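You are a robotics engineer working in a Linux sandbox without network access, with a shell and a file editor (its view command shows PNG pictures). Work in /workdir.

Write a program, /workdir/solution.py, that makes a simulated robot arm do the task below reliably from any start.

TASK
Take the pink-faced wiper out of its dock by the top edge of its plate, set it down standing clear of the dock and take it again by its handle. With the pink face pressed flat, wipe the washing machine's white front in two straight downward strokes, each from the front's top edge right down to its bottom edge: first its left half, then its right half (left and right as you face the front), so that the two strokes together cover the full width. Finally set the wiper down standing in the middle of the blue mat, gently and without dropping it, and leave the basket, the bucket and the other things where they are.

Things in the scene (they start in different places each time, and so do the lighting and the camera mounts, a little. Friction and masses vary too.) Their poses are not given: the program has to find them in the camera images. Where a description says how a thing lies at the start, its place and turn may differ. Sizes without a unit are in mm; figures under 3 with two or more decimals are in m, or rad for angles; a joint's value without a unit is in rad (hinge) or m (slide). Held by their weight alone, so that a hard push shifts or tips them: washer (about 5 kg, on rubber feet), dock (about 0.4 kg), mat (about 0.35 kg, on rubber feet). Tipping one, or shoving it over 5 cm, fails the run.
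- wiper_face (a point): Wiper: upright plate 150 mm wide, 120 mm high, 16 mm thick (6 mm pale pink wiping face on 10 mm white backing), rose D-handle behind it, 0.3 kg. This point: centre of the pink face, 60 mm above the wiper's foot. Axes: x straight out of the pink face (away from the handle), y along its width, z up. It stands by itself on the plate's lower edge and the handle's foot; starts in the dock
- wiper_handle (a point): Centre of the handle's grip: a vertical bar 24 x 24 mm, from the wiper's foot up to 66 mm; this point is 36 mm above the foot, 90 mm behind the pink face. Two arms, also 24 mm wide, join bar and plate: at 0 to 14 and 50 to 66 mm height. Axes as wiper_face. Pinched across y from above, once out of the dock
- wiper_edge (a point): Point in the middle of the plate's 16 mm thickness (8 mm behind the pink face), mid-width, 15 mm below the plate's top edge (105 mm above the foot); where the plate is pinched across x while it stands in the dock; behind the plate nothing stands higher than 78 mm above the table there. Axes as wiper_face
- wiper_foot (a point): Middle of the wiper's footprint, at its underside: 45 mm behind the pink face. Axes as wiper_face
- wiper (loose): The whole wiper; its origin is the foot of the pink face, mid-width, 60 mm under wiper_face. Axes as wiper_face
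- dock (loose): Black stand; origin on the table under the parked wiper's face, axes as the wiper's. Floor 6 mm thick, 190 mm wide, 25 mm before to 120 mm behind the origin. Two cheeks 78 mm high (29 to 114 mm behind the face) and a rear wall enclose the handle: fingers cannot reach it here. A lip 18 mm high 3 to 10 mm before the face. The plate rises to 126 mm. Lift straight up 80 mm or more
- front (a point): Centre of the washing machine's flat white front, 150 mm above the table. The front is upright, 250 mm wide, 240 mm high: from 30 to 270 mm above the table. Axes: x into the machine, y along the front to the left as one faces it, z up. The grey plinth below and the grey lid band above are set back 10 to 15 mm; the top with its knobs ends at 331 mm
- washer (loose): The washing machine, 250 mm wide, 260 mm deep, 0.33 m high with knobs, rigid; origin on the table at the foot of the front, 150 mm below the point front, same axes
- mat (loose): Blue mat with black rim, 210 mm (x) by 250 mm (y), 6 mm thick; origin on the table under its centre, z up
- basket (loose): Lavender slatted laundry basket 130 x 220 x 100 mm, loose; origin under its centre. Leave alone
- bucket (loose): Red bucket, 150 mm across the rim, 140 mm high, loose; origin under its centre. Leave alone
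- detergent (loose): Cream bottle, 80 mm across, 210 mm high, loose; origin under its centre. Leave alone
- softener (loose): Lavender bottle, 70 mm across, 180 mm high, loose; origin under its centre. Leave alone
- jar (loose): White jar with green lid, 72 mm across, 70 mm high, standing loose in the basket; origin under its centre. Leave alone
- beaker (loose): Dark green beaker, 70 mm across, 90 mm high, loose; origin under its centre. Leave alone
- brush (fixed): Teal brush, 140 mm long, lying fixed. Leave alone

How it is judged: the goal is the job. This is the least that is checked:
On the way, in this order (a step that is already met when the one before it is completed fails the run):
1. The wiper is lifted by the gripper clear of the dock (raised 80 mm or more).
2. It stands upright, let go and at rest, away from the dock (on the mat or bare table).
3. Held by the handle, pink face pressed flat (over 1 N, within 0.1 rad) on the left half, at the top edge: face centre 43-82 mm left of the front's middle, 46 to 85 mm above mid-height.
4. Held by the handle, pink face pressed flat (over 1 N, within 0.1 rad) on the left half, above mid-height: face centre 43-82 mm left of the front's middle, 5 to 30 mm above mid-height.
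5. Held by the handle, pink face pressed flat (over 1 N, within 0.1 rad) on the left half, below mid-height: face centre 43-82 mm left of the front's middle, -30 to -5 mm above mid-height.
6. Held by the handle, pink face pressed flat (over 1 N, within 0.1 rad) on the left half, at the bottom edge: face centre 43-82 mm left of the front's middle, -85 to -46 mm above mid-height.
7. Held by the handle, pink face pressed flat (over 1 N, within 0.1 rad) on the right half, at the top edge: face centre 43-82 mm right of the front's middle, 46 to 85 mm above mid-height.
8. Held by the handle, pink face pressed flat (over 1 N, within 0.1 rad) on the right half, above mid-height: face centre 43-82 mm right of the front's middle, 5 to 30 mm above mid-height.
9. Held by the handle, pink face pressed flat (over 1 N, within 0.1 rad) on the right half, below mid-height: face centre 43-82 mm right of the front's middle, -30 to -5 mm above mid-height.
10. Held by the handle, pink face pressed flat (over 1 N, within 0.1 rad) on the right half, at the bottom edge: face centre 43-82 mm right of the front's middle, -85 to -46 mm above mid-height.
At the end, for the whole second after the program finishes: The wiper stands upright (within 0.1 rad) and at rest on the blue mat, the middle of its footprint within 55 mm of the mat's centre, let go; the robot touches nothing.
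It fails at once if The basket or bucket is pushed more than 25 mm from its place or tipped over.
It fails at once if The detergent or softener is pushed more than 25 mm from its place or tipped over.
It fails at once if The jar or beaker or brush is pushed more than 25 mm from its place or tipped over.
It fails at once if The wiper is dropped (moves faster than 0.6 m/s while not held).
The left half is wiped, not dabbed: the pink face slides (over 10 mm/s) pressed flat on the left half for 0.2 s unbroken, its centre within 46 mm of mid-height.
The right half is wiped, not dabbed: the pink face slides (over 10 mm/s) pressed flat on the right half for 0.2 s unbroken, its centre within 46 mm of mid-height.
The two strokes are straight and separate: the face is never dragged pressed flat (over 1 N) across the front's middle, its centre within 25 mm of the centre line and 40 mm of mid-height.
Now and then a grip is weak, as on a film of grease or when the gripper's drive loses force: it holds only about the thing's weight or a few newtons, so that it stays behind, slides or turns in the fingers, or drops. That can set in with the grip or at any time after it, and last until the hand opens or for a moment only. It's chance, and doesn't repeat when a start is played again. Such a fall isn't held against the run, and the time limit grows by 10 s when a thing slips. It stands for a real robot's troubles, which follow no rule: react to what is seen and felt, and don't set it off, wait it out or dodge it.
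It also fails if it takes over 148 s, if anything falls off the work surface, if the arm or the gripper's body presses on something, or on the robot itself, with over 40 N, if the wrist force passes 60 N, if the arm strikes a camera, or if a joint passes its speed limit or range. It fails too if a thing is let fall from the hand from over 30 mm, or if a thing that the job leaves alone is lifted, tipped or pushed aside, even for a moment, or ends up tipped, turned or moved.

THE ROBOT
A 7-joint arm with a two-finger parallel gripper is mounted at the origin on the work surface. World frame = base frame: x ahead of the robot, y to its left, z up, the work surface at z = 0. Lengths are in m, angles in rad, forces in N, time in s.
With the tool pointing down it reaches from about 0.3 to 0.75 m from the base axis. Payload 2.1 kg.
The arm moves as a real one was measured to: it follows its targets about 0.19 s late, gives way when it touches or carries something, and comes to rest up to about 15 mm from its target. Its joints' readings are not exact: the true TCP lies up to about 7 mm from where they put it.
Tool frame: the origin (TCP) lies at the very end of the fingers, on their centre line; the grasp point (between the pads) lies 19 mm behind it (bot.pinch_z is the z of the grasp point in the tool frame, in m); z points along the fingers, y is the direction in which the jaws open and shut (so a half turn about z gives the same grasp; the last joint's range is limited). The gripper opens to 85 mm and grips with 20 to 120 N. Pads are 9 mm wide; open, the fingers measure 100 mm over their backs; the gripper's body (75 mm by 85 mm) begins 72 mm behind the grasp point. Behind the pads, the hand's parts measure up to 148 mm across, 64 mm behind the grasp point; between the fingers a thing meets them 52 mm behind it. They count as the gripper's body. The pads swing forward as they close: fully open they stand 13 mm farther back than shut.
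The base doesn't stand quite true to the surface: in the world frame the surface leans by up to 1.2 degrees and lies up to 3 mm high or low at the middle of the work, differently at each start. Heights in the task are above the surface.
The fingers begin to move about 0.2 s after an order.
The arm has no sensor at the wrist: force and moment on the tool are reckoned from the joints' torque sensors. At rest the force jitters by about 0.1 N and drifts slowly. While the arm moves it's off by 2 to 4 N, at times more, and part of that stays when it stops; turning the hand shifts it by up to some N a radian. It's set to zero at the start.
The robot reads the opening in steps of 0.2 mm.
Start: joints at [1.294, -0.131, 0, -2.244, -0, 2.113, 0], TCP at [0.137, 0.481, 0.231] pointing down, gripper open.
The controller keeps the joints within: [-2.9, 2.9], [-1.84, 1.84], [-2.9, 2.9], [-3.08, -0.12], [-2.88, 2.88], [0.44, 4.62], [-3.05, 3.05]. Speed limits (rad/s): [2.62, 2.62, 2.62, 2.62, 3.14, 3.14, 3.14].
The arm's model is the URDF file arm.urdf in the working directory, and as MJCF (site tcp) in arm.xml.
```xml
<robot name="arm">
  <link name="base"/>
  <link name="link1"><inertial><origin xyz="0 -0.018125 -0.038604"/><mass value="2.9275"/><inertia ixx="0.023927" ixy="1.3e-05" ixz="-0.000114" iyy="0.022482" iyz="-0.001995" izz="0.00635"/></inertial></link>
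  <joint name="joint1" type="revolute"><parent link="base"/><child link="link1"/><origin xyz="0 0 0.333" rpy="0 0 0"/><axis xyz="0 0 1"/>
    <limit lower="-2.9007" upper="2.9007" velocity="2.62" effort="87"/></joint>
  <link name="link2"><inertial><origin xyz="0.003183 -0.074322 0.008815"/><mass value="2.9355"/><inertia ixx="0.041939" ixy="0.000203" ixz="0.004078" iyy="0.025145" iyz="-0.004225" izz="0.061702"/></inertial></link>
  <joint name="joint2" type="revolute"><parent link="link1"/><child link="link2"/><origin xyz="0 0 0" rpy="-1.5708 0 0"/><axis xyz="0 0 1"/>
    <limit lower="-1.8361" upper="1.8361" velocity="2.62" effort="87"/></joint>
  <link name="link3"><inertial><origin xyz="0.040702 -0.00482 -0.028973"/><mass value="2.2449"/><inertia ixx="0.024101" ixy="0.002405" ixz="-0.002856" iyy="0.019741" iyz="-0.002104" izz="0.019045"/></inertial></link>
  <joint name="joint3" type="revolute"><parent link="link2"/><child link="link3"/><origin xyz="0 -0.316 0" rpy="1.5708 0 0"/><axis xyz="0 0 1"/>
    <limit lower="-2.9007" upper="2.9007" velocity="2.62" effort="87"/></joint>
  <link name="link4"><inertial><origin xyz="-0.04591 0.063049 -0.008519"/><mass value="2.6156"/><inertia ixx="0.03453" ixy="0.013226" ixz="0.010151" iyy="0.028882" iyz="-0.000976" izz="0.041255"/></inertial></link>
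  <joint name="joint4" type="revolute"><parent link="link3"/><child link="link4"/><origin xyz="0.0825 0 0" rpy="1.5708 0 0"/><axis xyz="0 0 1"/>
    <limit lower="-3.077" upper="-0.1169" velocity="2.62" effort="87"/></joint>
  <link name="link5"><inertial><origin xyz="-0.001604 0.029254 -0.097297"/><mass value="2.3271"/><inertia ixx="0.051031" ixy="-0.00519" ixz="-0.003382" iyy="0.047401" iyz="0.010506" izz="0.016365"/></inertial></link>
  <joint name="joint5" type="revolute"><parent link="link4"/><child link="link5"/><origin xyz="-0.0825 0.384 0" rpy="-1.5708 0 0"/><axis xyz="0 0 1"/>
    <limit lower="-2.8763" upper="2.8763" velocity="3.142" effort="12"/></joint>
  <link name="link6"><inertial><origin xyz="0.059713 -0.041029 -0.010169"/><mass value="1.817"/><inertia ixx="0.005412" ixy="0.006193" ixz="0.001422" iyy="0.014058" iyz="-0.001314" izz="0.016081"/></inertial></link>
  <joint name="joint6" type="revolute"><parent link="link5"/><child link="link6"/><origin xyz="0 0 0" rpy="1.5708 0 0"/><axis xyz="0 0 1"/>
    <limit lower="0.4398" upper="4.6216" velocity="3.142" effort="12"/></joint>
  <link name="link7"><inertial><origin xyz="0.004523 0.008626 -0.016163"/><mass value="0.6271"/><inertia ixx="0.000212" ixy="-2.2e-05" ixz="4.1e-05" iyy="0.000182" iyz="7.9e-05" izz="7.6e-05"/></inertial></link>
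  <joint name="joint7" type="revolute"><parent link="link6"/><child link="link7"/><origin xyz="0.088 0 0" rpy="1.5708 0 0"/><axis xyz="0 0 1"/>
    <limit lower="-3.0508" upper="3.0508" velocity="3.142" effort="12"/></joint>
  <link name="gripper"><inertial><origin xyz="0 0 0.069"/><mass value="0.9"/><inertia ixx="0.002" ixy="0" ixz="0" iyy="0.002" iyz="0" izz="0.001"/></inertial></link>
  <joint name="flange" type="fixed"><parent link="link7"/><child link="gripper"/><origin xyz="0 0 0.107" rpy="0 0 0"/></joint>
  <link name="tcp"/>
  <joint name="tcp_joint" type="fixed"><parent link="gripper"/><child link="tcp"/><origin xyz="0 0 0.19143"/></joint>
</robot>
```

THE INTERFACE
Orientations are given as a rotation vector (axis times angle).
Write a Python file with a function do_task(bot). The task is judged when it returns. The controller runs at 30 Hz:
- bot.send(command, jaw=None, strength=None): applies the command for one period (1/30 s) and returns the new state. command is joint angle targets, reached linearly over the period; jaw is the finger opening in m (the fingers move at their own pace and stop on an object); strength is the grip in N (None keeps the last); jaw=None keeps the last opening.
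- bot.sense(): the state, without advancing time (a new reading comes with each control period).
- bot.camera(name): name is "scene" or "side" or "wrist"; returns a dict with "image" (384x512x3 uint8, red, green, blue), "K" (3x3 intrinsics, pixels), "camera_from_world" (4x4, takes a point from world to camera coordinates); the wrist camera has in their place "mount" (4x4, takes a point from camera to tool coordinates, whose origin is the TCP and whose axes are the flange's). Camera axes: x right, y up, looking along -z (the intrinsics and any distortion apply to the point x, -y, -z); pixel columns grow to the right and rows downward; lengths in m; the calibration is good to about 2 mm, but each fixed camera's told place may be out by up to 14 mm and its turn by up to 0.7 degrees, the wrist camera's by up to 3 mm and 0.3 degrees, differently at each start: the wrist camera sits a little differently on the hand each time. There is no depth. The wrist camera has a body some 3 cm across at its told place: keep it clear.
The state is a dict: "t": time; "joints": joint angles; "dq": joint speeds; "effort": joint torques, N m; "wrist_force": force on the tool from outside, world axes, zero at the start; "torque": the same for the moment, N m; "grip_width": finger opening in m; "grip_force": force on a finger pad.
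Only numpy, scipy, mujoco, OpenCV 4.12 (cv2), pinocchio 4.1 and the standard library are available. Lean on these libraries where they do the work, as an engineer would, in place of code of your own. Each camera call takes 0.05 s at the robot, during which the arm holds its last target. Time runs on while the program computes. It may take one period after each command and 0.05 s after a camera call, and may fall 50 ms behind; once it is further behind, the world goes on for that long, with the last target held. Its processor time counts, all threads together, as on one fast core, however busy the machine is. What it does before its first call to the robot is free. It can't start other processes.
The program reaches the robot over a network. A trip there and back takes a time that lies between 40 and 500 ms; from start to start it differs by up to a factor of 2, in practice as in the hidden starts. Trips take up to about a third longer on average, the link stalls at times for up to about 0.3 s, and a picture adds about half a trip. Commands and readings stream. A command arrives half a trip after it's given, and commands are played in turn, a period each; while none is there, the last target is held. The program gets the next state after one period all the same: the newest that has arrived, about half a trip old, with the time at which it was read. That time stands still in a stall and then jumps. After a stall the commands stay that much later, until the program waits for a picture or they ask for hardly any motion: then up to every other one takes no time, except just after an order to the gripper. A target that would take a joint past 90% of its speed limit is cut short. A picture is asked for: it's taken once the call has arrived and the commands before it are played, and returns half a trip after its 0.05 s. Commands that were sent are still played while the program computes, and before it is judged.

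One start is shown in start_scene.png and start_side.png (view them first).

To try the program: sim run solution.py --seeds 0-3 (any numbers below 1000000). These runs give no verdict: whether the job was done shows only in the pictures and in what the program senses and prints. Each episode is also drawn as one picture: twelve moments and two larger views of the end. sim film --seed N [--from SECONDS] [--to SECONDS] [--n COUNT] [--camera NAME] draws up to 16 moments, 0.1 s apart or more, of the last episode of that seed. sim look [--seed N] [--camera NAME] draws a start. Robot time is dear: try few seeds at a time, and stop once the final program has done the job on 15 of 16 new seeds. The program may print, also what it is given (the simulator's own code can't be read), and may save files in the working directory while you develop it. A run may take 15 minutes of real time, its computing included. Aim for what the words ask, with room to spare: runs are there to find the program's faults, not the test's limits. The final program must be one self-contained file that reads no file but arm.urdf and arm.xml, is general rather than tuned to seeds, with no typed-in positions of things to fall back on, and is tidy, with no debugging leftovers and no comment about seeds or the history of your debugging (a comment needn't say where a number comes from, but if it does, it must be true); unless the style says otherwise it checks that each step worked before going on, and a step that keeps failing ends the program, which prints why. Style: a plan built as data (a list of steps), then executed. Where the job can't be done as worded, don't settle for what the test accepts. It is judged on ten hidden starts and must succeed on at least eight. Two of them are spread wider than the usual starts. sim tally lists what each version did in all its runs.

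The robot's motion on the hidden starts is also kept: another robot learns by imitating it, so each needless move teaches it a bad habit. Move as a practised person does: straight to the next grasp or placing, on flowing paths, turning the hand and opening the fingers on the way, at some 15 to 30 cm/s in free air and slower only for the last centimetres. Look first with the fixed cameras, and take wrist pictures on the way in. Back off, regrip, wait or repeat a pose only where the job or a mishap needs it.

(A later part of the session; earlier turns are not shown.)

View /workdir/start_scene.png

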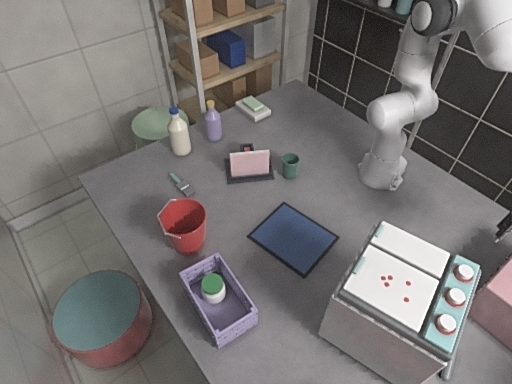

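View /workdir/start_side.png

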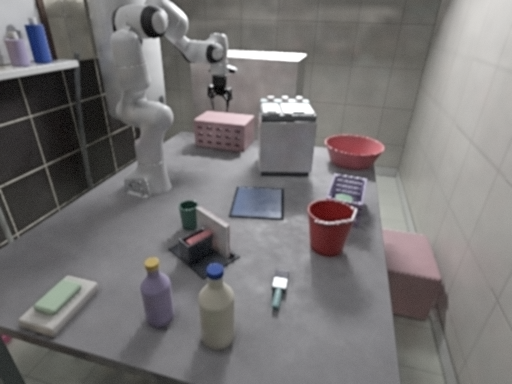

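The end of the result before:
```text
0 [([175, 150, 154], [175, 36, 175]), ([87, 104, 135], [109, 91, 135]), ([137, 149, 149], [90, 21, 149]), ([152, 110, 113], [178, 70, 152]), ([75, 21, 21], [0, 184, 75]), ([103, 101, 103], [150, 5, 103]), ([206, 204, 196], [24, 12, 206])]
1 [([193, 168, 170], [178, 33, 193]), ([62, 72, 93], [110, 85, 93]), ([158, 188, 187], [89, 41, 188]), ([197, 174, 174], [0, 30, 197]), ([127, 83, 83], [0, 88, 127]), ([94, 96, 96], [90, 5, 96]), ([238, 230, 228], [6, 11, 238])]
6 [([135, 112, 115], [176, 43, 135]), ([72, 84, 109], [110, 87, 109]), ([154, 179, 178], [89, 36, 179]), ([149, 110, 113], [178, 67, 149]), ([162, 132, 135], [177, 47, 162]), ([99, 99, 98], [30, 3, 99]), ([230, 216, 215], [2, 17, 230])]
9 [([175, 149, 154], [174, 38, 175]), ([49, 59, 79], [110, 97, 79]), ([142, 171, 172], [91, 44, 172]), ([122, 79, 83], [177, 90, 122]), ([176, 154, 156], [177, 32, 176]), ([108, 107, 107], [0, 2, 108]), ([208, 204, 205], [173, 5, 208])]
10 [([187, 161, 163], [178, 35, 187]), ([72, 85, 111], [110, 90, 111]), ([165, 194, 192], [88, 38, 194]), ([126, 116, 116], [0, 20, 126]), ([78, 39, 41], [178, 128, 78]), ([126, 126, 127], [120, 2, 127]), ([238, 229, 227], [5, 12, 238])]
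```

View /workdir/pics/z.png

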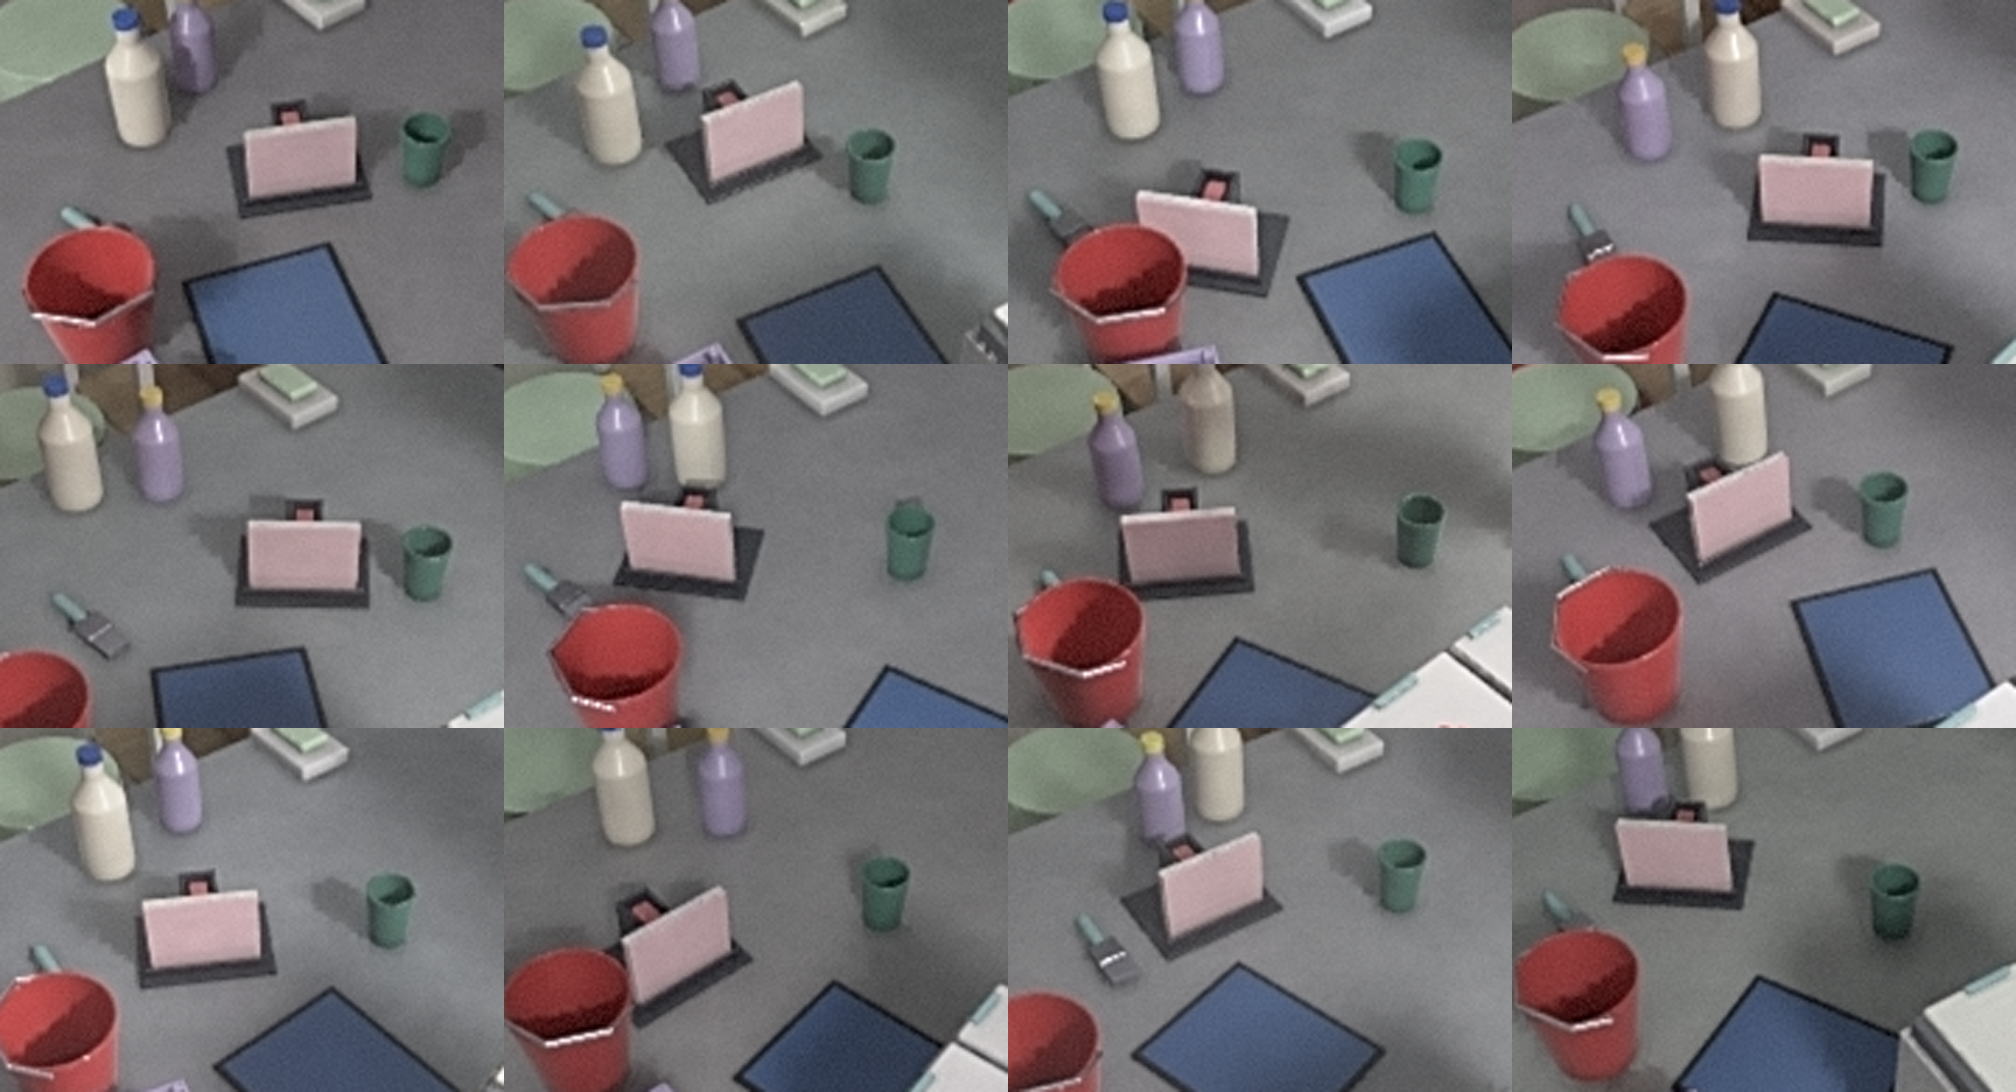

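```bash
cd /workdir; cat > dev/ex1.py <<'E'
import numpy as np, pickle, mujoco
from scipy.spatial.transform import Rotation as Ro
M=mujoco.MjModel.from_xml_path('/workdir/arm.xml'); D=mujoco.MjData(M)
def fk(q):
    D.qpos[:]=q; mujoco.mj_kinematics(M,D); mujoco.mj_comPos(M,D)
    J=np.zeros((6,7)); mujoco.mj_jacSite(M,D,J[:3],J[3:],0)
    return D.site_xpos[0].copy(),D.site_xmat[0].reshape(3,3).copy(),J
def ik(p,R,q):
    q=q.copy()
    for i in range(4):
        a,B,J=fk(q); e=np.r_[p-a,Ro.from_matrix(R@B.T).as_rotvec()]
        Ji=J.T@np.linalg.inv(J@J.T+1e-5*np.eye(6))
        n=np.zeros(7); n[2]=-.02*q[2]
        q+=Ji@e+(np.eye(7)-Ji@J)@n
    return q
def ori(h,t=0): return (Ro.from_euler('z',h,degrees=True)*Ro.from_euler('y',t,degrees=True)*Ro.from_euler('x',np.pi)).as_matrix()
def do_task(bot):
    log=[];pics=[]
    q=bot.sense()['joints'].copy()
    def send(q,jaw=None):
        s=bot.send(q,jaw); log.append((q.copy(),jaw,s))
    def go(p,R,T,hold=20):
        nonlocal q
        a,B,_=fk(q); w=Ro.from_matrix(R@B.T).as_rotvec(); n=int(T*30)
        for i in range(1,n+1):
            u=i/n; u=u**3*(10-15*u+6*u*u)
            q=ik(a+(np.array(p)-a)*u,Ro.from_rotvec(w*u).as_matrix()@B,q); send(q)
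        for i in range(hold): send(q)
    def pic(n='wrist'):
        c=bot.camera(n); pics.append((n,c,bot.sense(),len(log)))
    pic('scene');pic('side')
    go([.16,.44,.43],ori(74),1.3)
    go([.5,.33,.44],ori(10),2);pic()
    go([.52,.0,.42],ori(0),2);pic()
    go([.43,-.28,.23],ori(-40),2.2);pic()
    go([.43,-.28,.18],ori(-40),2.)
    go([.43,-.28,.23],ori(-40),.7)
    go([.57,-.1,.2],ori(-80,30),2.2);pic()
    go([.5,.03,.2],ori(-80,30),1.4);pic()
    go([.5,.03,.07],ori(-80,30),2.5);pic();pic('side');pic('scene')
    go([.5,.01,.07],ori(-80,30),2)
    for i in range(40): send(q,0.0)
    pic()
    for i in range(30): send(q,0.05)
    go([.5,.0,.2],ori(-80,30),1.2)
    pickle.dump((log,pics),open('/workdir/data/ex1.pkl','wb'))
E
sim run dev/ex1.py --seeds 3; python3 - <<'E'
import pickle,cv2,numpy as np
log,pics=pickle.load(open('data/ex1.pkl','rb'))
ims=[p[1]['image'][...,::-1] for p in pics[2:]]
ims=[cv2.resize(i,None,fx=1.33,fy=1.33,interpolation=cv2.INTER_CUBIC) for i in ims]
cv2.imwrite('pics/z.png',np.vstack([np.hstack(ims[i*3:i*3+3]) for i in range(3)]))
E
```

View /workdir/pics/z.png

```text
seed 3: ran (36.1 s)
  peaks (forces smoothed over 0.04 s; joint_speed as a share of its limit): {'wrist_N': 1.3, 'joint_speed': 0.24}
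seed 3 drawn, picture: /workdir/pics/film_13_3.png
1 run
```

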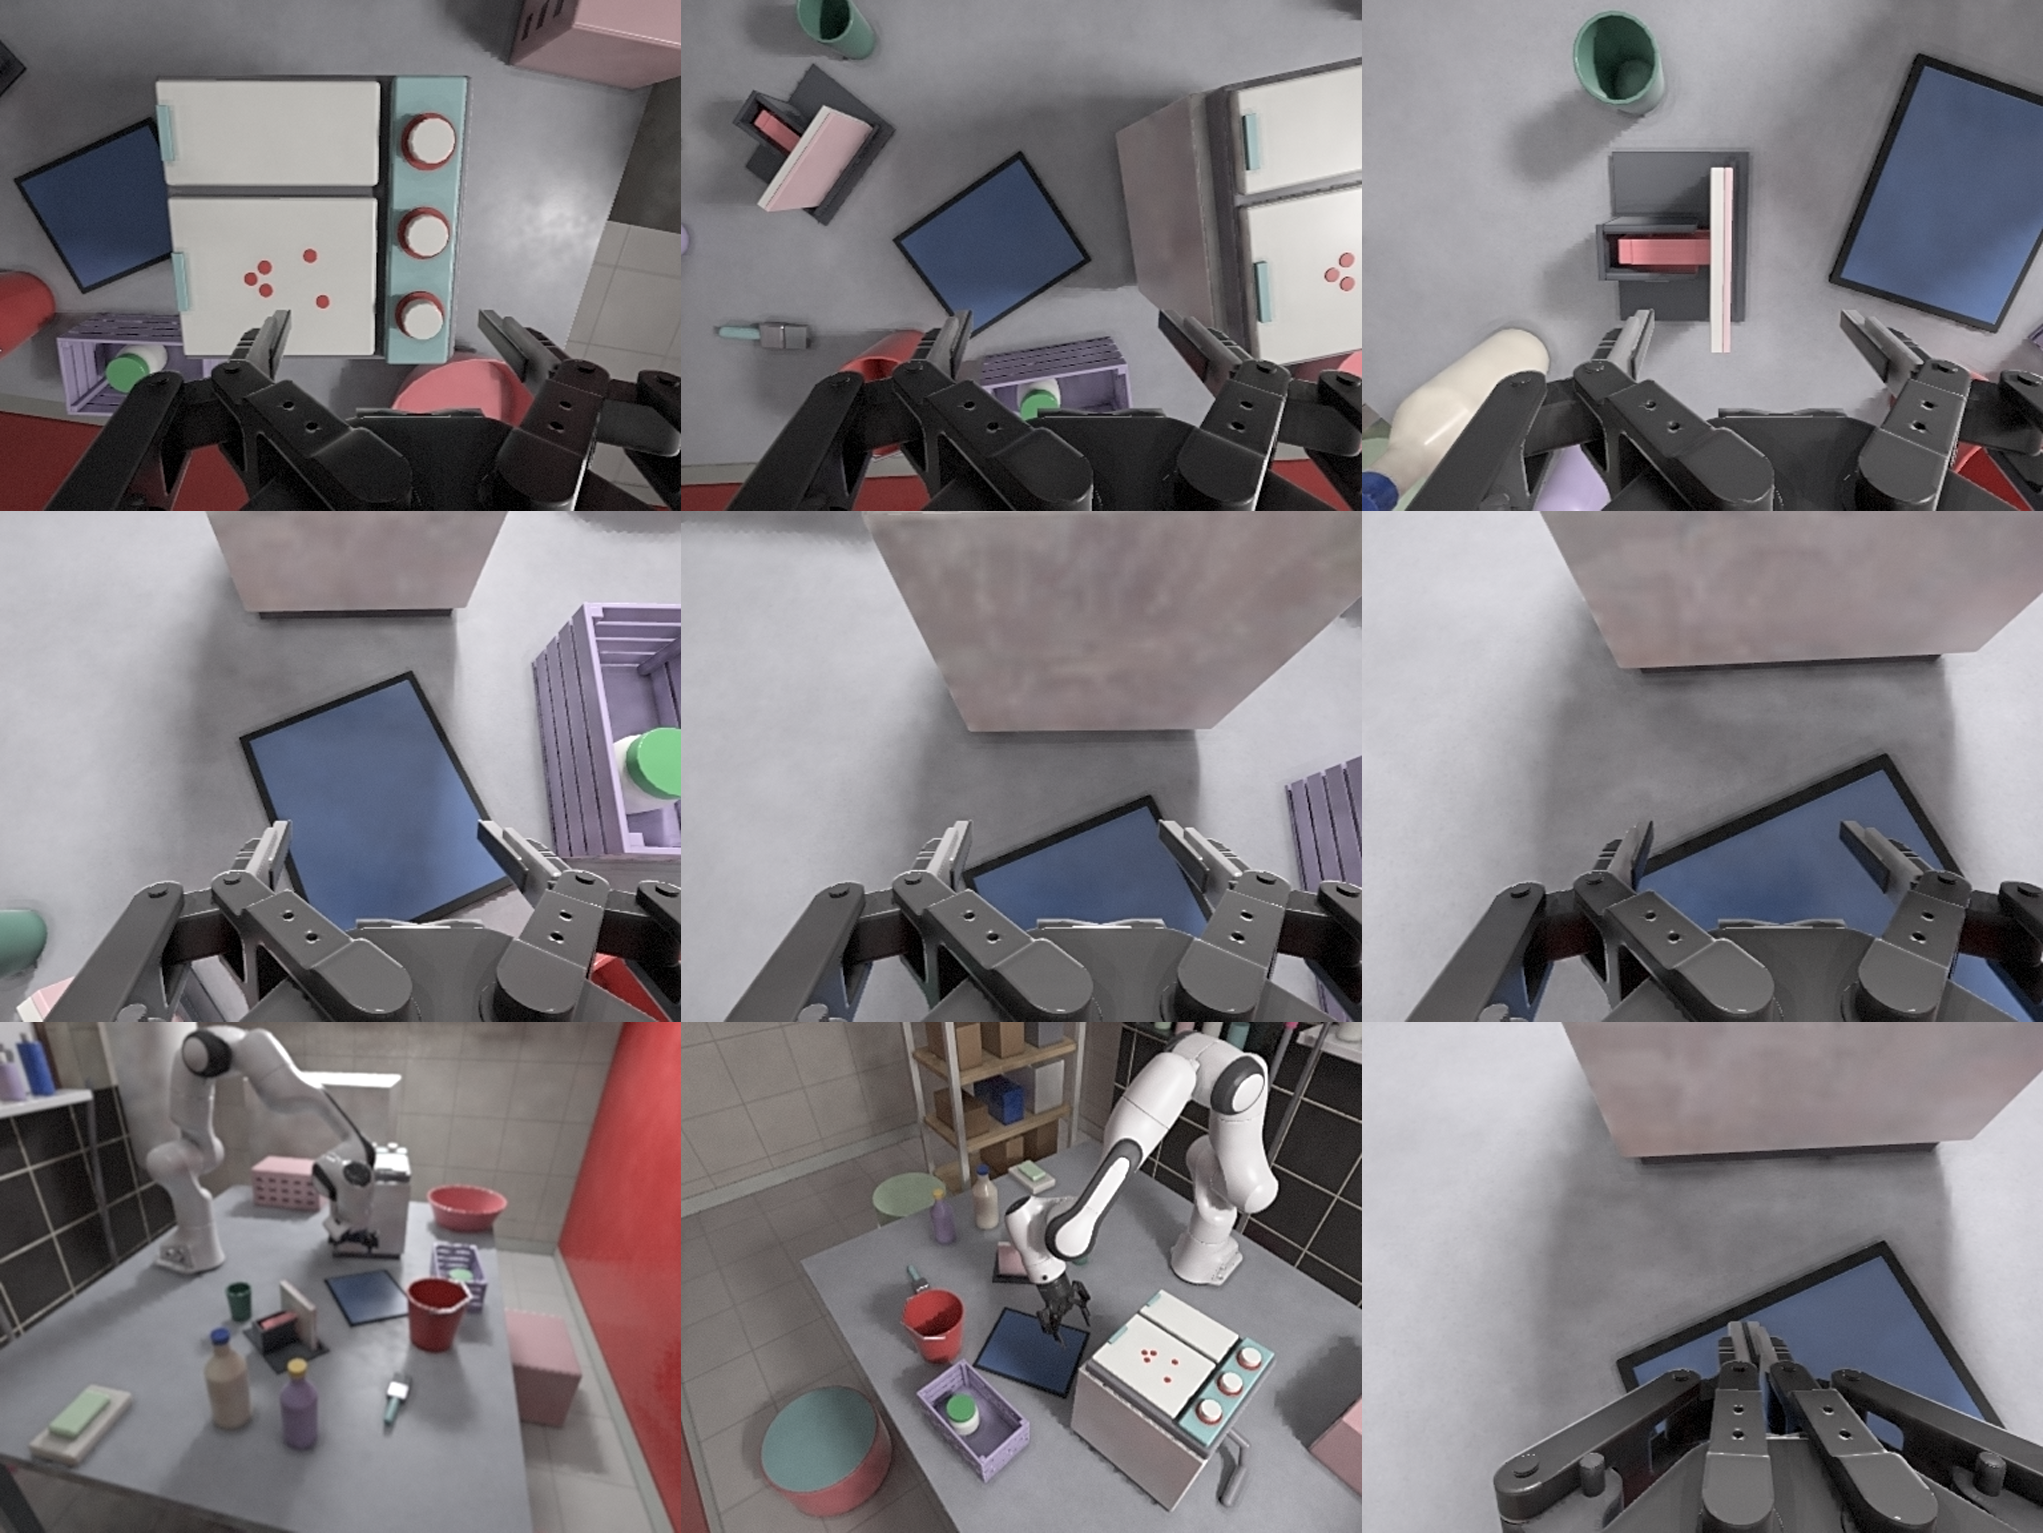

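```bash
cd /workdir; cat > dev/plot.py <<'E'
import numpy as np,cv2
COL=[(0,0,220),(0,150,0),(220,0,0),(0,150,200),(180,0,180),(150,150,0),(0,0,0)]
def plot(panels,path,W=1800,H=230,marks=()):
    out=[]
    t0=min(p[1].min() for p in panels); t1=max(p[1].max() for p in panels)
    for title,t,Y in panels:
        Y=np.asarray(Y,float).reshape(len(t),-1); im=np.full((H,W,3),255,np.uint8)
        lo,hi=np.nanmin(Y),np.nanmax(Y); hi=max(hi,lo+1e-6)
        X=lambda t:(60+(t-t0)/(t1-t0)*(W-70)); V=lambda y:H-15-(y-lo)/(hi-lo)*(H-30)
        st=10**np.floor(np.log10((hi-lo)/2.5)); st*=1 if (hi-lo)/st<8 else 2 if (hi-lo)/st<16 else 5
        for g in np.arange(np.ceil(lo/st)*st,hi,st):
            cv2.line(im,(60,int(V(g))),(W,int(V(g))),(220,220,220)); cv2.putText(im,'%.3g'%g,(2,int(V(g))+4),0,.4,(0,0,0))
        for g in np.arange(np.ceil(t0),t1,1 if t1-t0<45 else 2):
            cv2.line(im,(int(X(g)),0),(int(X(g)),H),(230,230,230)); cv2.putText(im,'%d'%g,(int(X(g)),H-3),0,.35,(0,0,0))
        for k in range(Y.shape[1]):
            cv2.polylines(im,[np.c_[X(t),V(Y[:,k])].astype(np.int32)],False,COL[k%7],1,cv2.LINE_AA)
        cv2.putText(im,title,(70,14),0,.5,(0,0,0)); out.append(im)
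    cv2.imwrite(path,np.vstack(out))
E
cat > dev/an1.py <<'E'
import sys; sys.path.insert(0,'dev')
from ex1 import *; from plot import plot
log,pics=pickle.load(open('data/ex1.pkl','rb'))
t=np.array([l[2]['t'] for l in log]); qc=np.array([l[0] for l in log]); q=np.array([l[2]['joints'] for l in log])
F=np.array([l[2]['wrist_force'] for l in log]);T=np.array([l[2]['torque'] for l in log])
pc=np.array([fk(x)[0] for x in qc]); p=np.array([fk(x)[0] for x in q])
er=np.array([Ro.from_matrix(fk(a)[1]@fk(b)[1].T).as_rotvec() for a,b in zip(q,qc)])
i=np.arange(len(t))/30
plot([('p',i,np.c_[pc,p]),('err mm',i,np.clip((p-pc)*1e3,-20,20)),('rot',i,np.clip(er,-.06,.06)),('qerr',i,np.clip(q-qc,-.04,.04)),('F',i,F),('T',i,T),('dt',i[1:],np.clip(np.diff(t),0,.2)),('grip',i,[l[2]['grip_width'] for l in log])],'pics/z.png')
for n,c,s,k in pics: print(n,s['t'],k,t[k-1] if k else 0,t[k:k+14].round(3), np.round((fk(s['joints'])[0]-fk(qc[k-1])[0])*1e3,1))
E
python3 dev/an1.py
```

View /workdir/pics/z.png

```text
scene 0.3417 0 0 [0.875 0.908 0.942 0.975 1.    1.042 1.067 1.092 1.125 1.175 1.2   1.242
 1.275 1.308] [-362.8  481.3   32.1]
side 0.8333 0 0 [0.875 0.908 0.942 0.975 1.    1.042 1.067 1.092 1.125 1.175 1.2   1.242
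 1.275 1.308] [-362.8  481.3   32.1]
wrist 5.9667 139 5.4667 [6.008 6.042 6.075 6.108 6.142 6.175 6.2   6.242 6.275 6.308 6.342 6.375
 6.4   6.433] [ 4.5 -3.3 -1. ]
wrist 9.1333 219 8.6333 [9.167 9.208 9.242 9.267 9.283 9.333 9.375 9.408 9.442 9.458 9.508 9.542
 9.575 9.608] [2.7 2.  1.3]
wrist 12.4917 305 12.0083 [12.533 12.567 12.592 12.625 12.65  12.675 12.733 12.758 12.775 12.833
 12.85  12.892 12.933 12.967] [-1.3  0.6  2.9]
wrist 19.9167 512 19.4 [19.942 19.983 20.017 20.05  20.083 20.1   20.125 20.175 20.2   20.242
 20.267 20.3   20.333 20.375] [-1.7 -3.5 -2.2]
wrist 22.4833 574 21.9833 [22.517 22.542 22.575 22.6   22.642 22.683 22.717 22.742 22.783 22.8
 22.833 22.883 22.917 22.95 ] [ 0.8 -3.2 -1. ]
wrist 26.15 669 25.65 [27.142 27.175 27.208 27.242 27.283 27.308 27.342 27.383 27.417 27.442
 27.483 27.517 27.55  27.583] [-2.3 -1.   4.1]
side 26.6333 669 25.65 [27.142 27.175 27.208 27.242 27.283 27.308 27.342 27.383 27.417 27.442
 27.483 27.517 27.55  27.583] [-2.3 -1.   4.1]
scene 27.1167 669 25.65 [27.142 27.175 27.208 27.242 27.283 27.308 27.342 27.383 27.417 27.442
 27.483 27.517 27.55  27.583] [-2.3 -1.   4.1]
wrist 31.625 789 31.1083 [31.658 31.692 31.725 31.758 31.775 31.8   31.858 31.883 31.917 31.958
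 31.992 32.017 32.05  32.092] [-2.2  2.   3. ]
```

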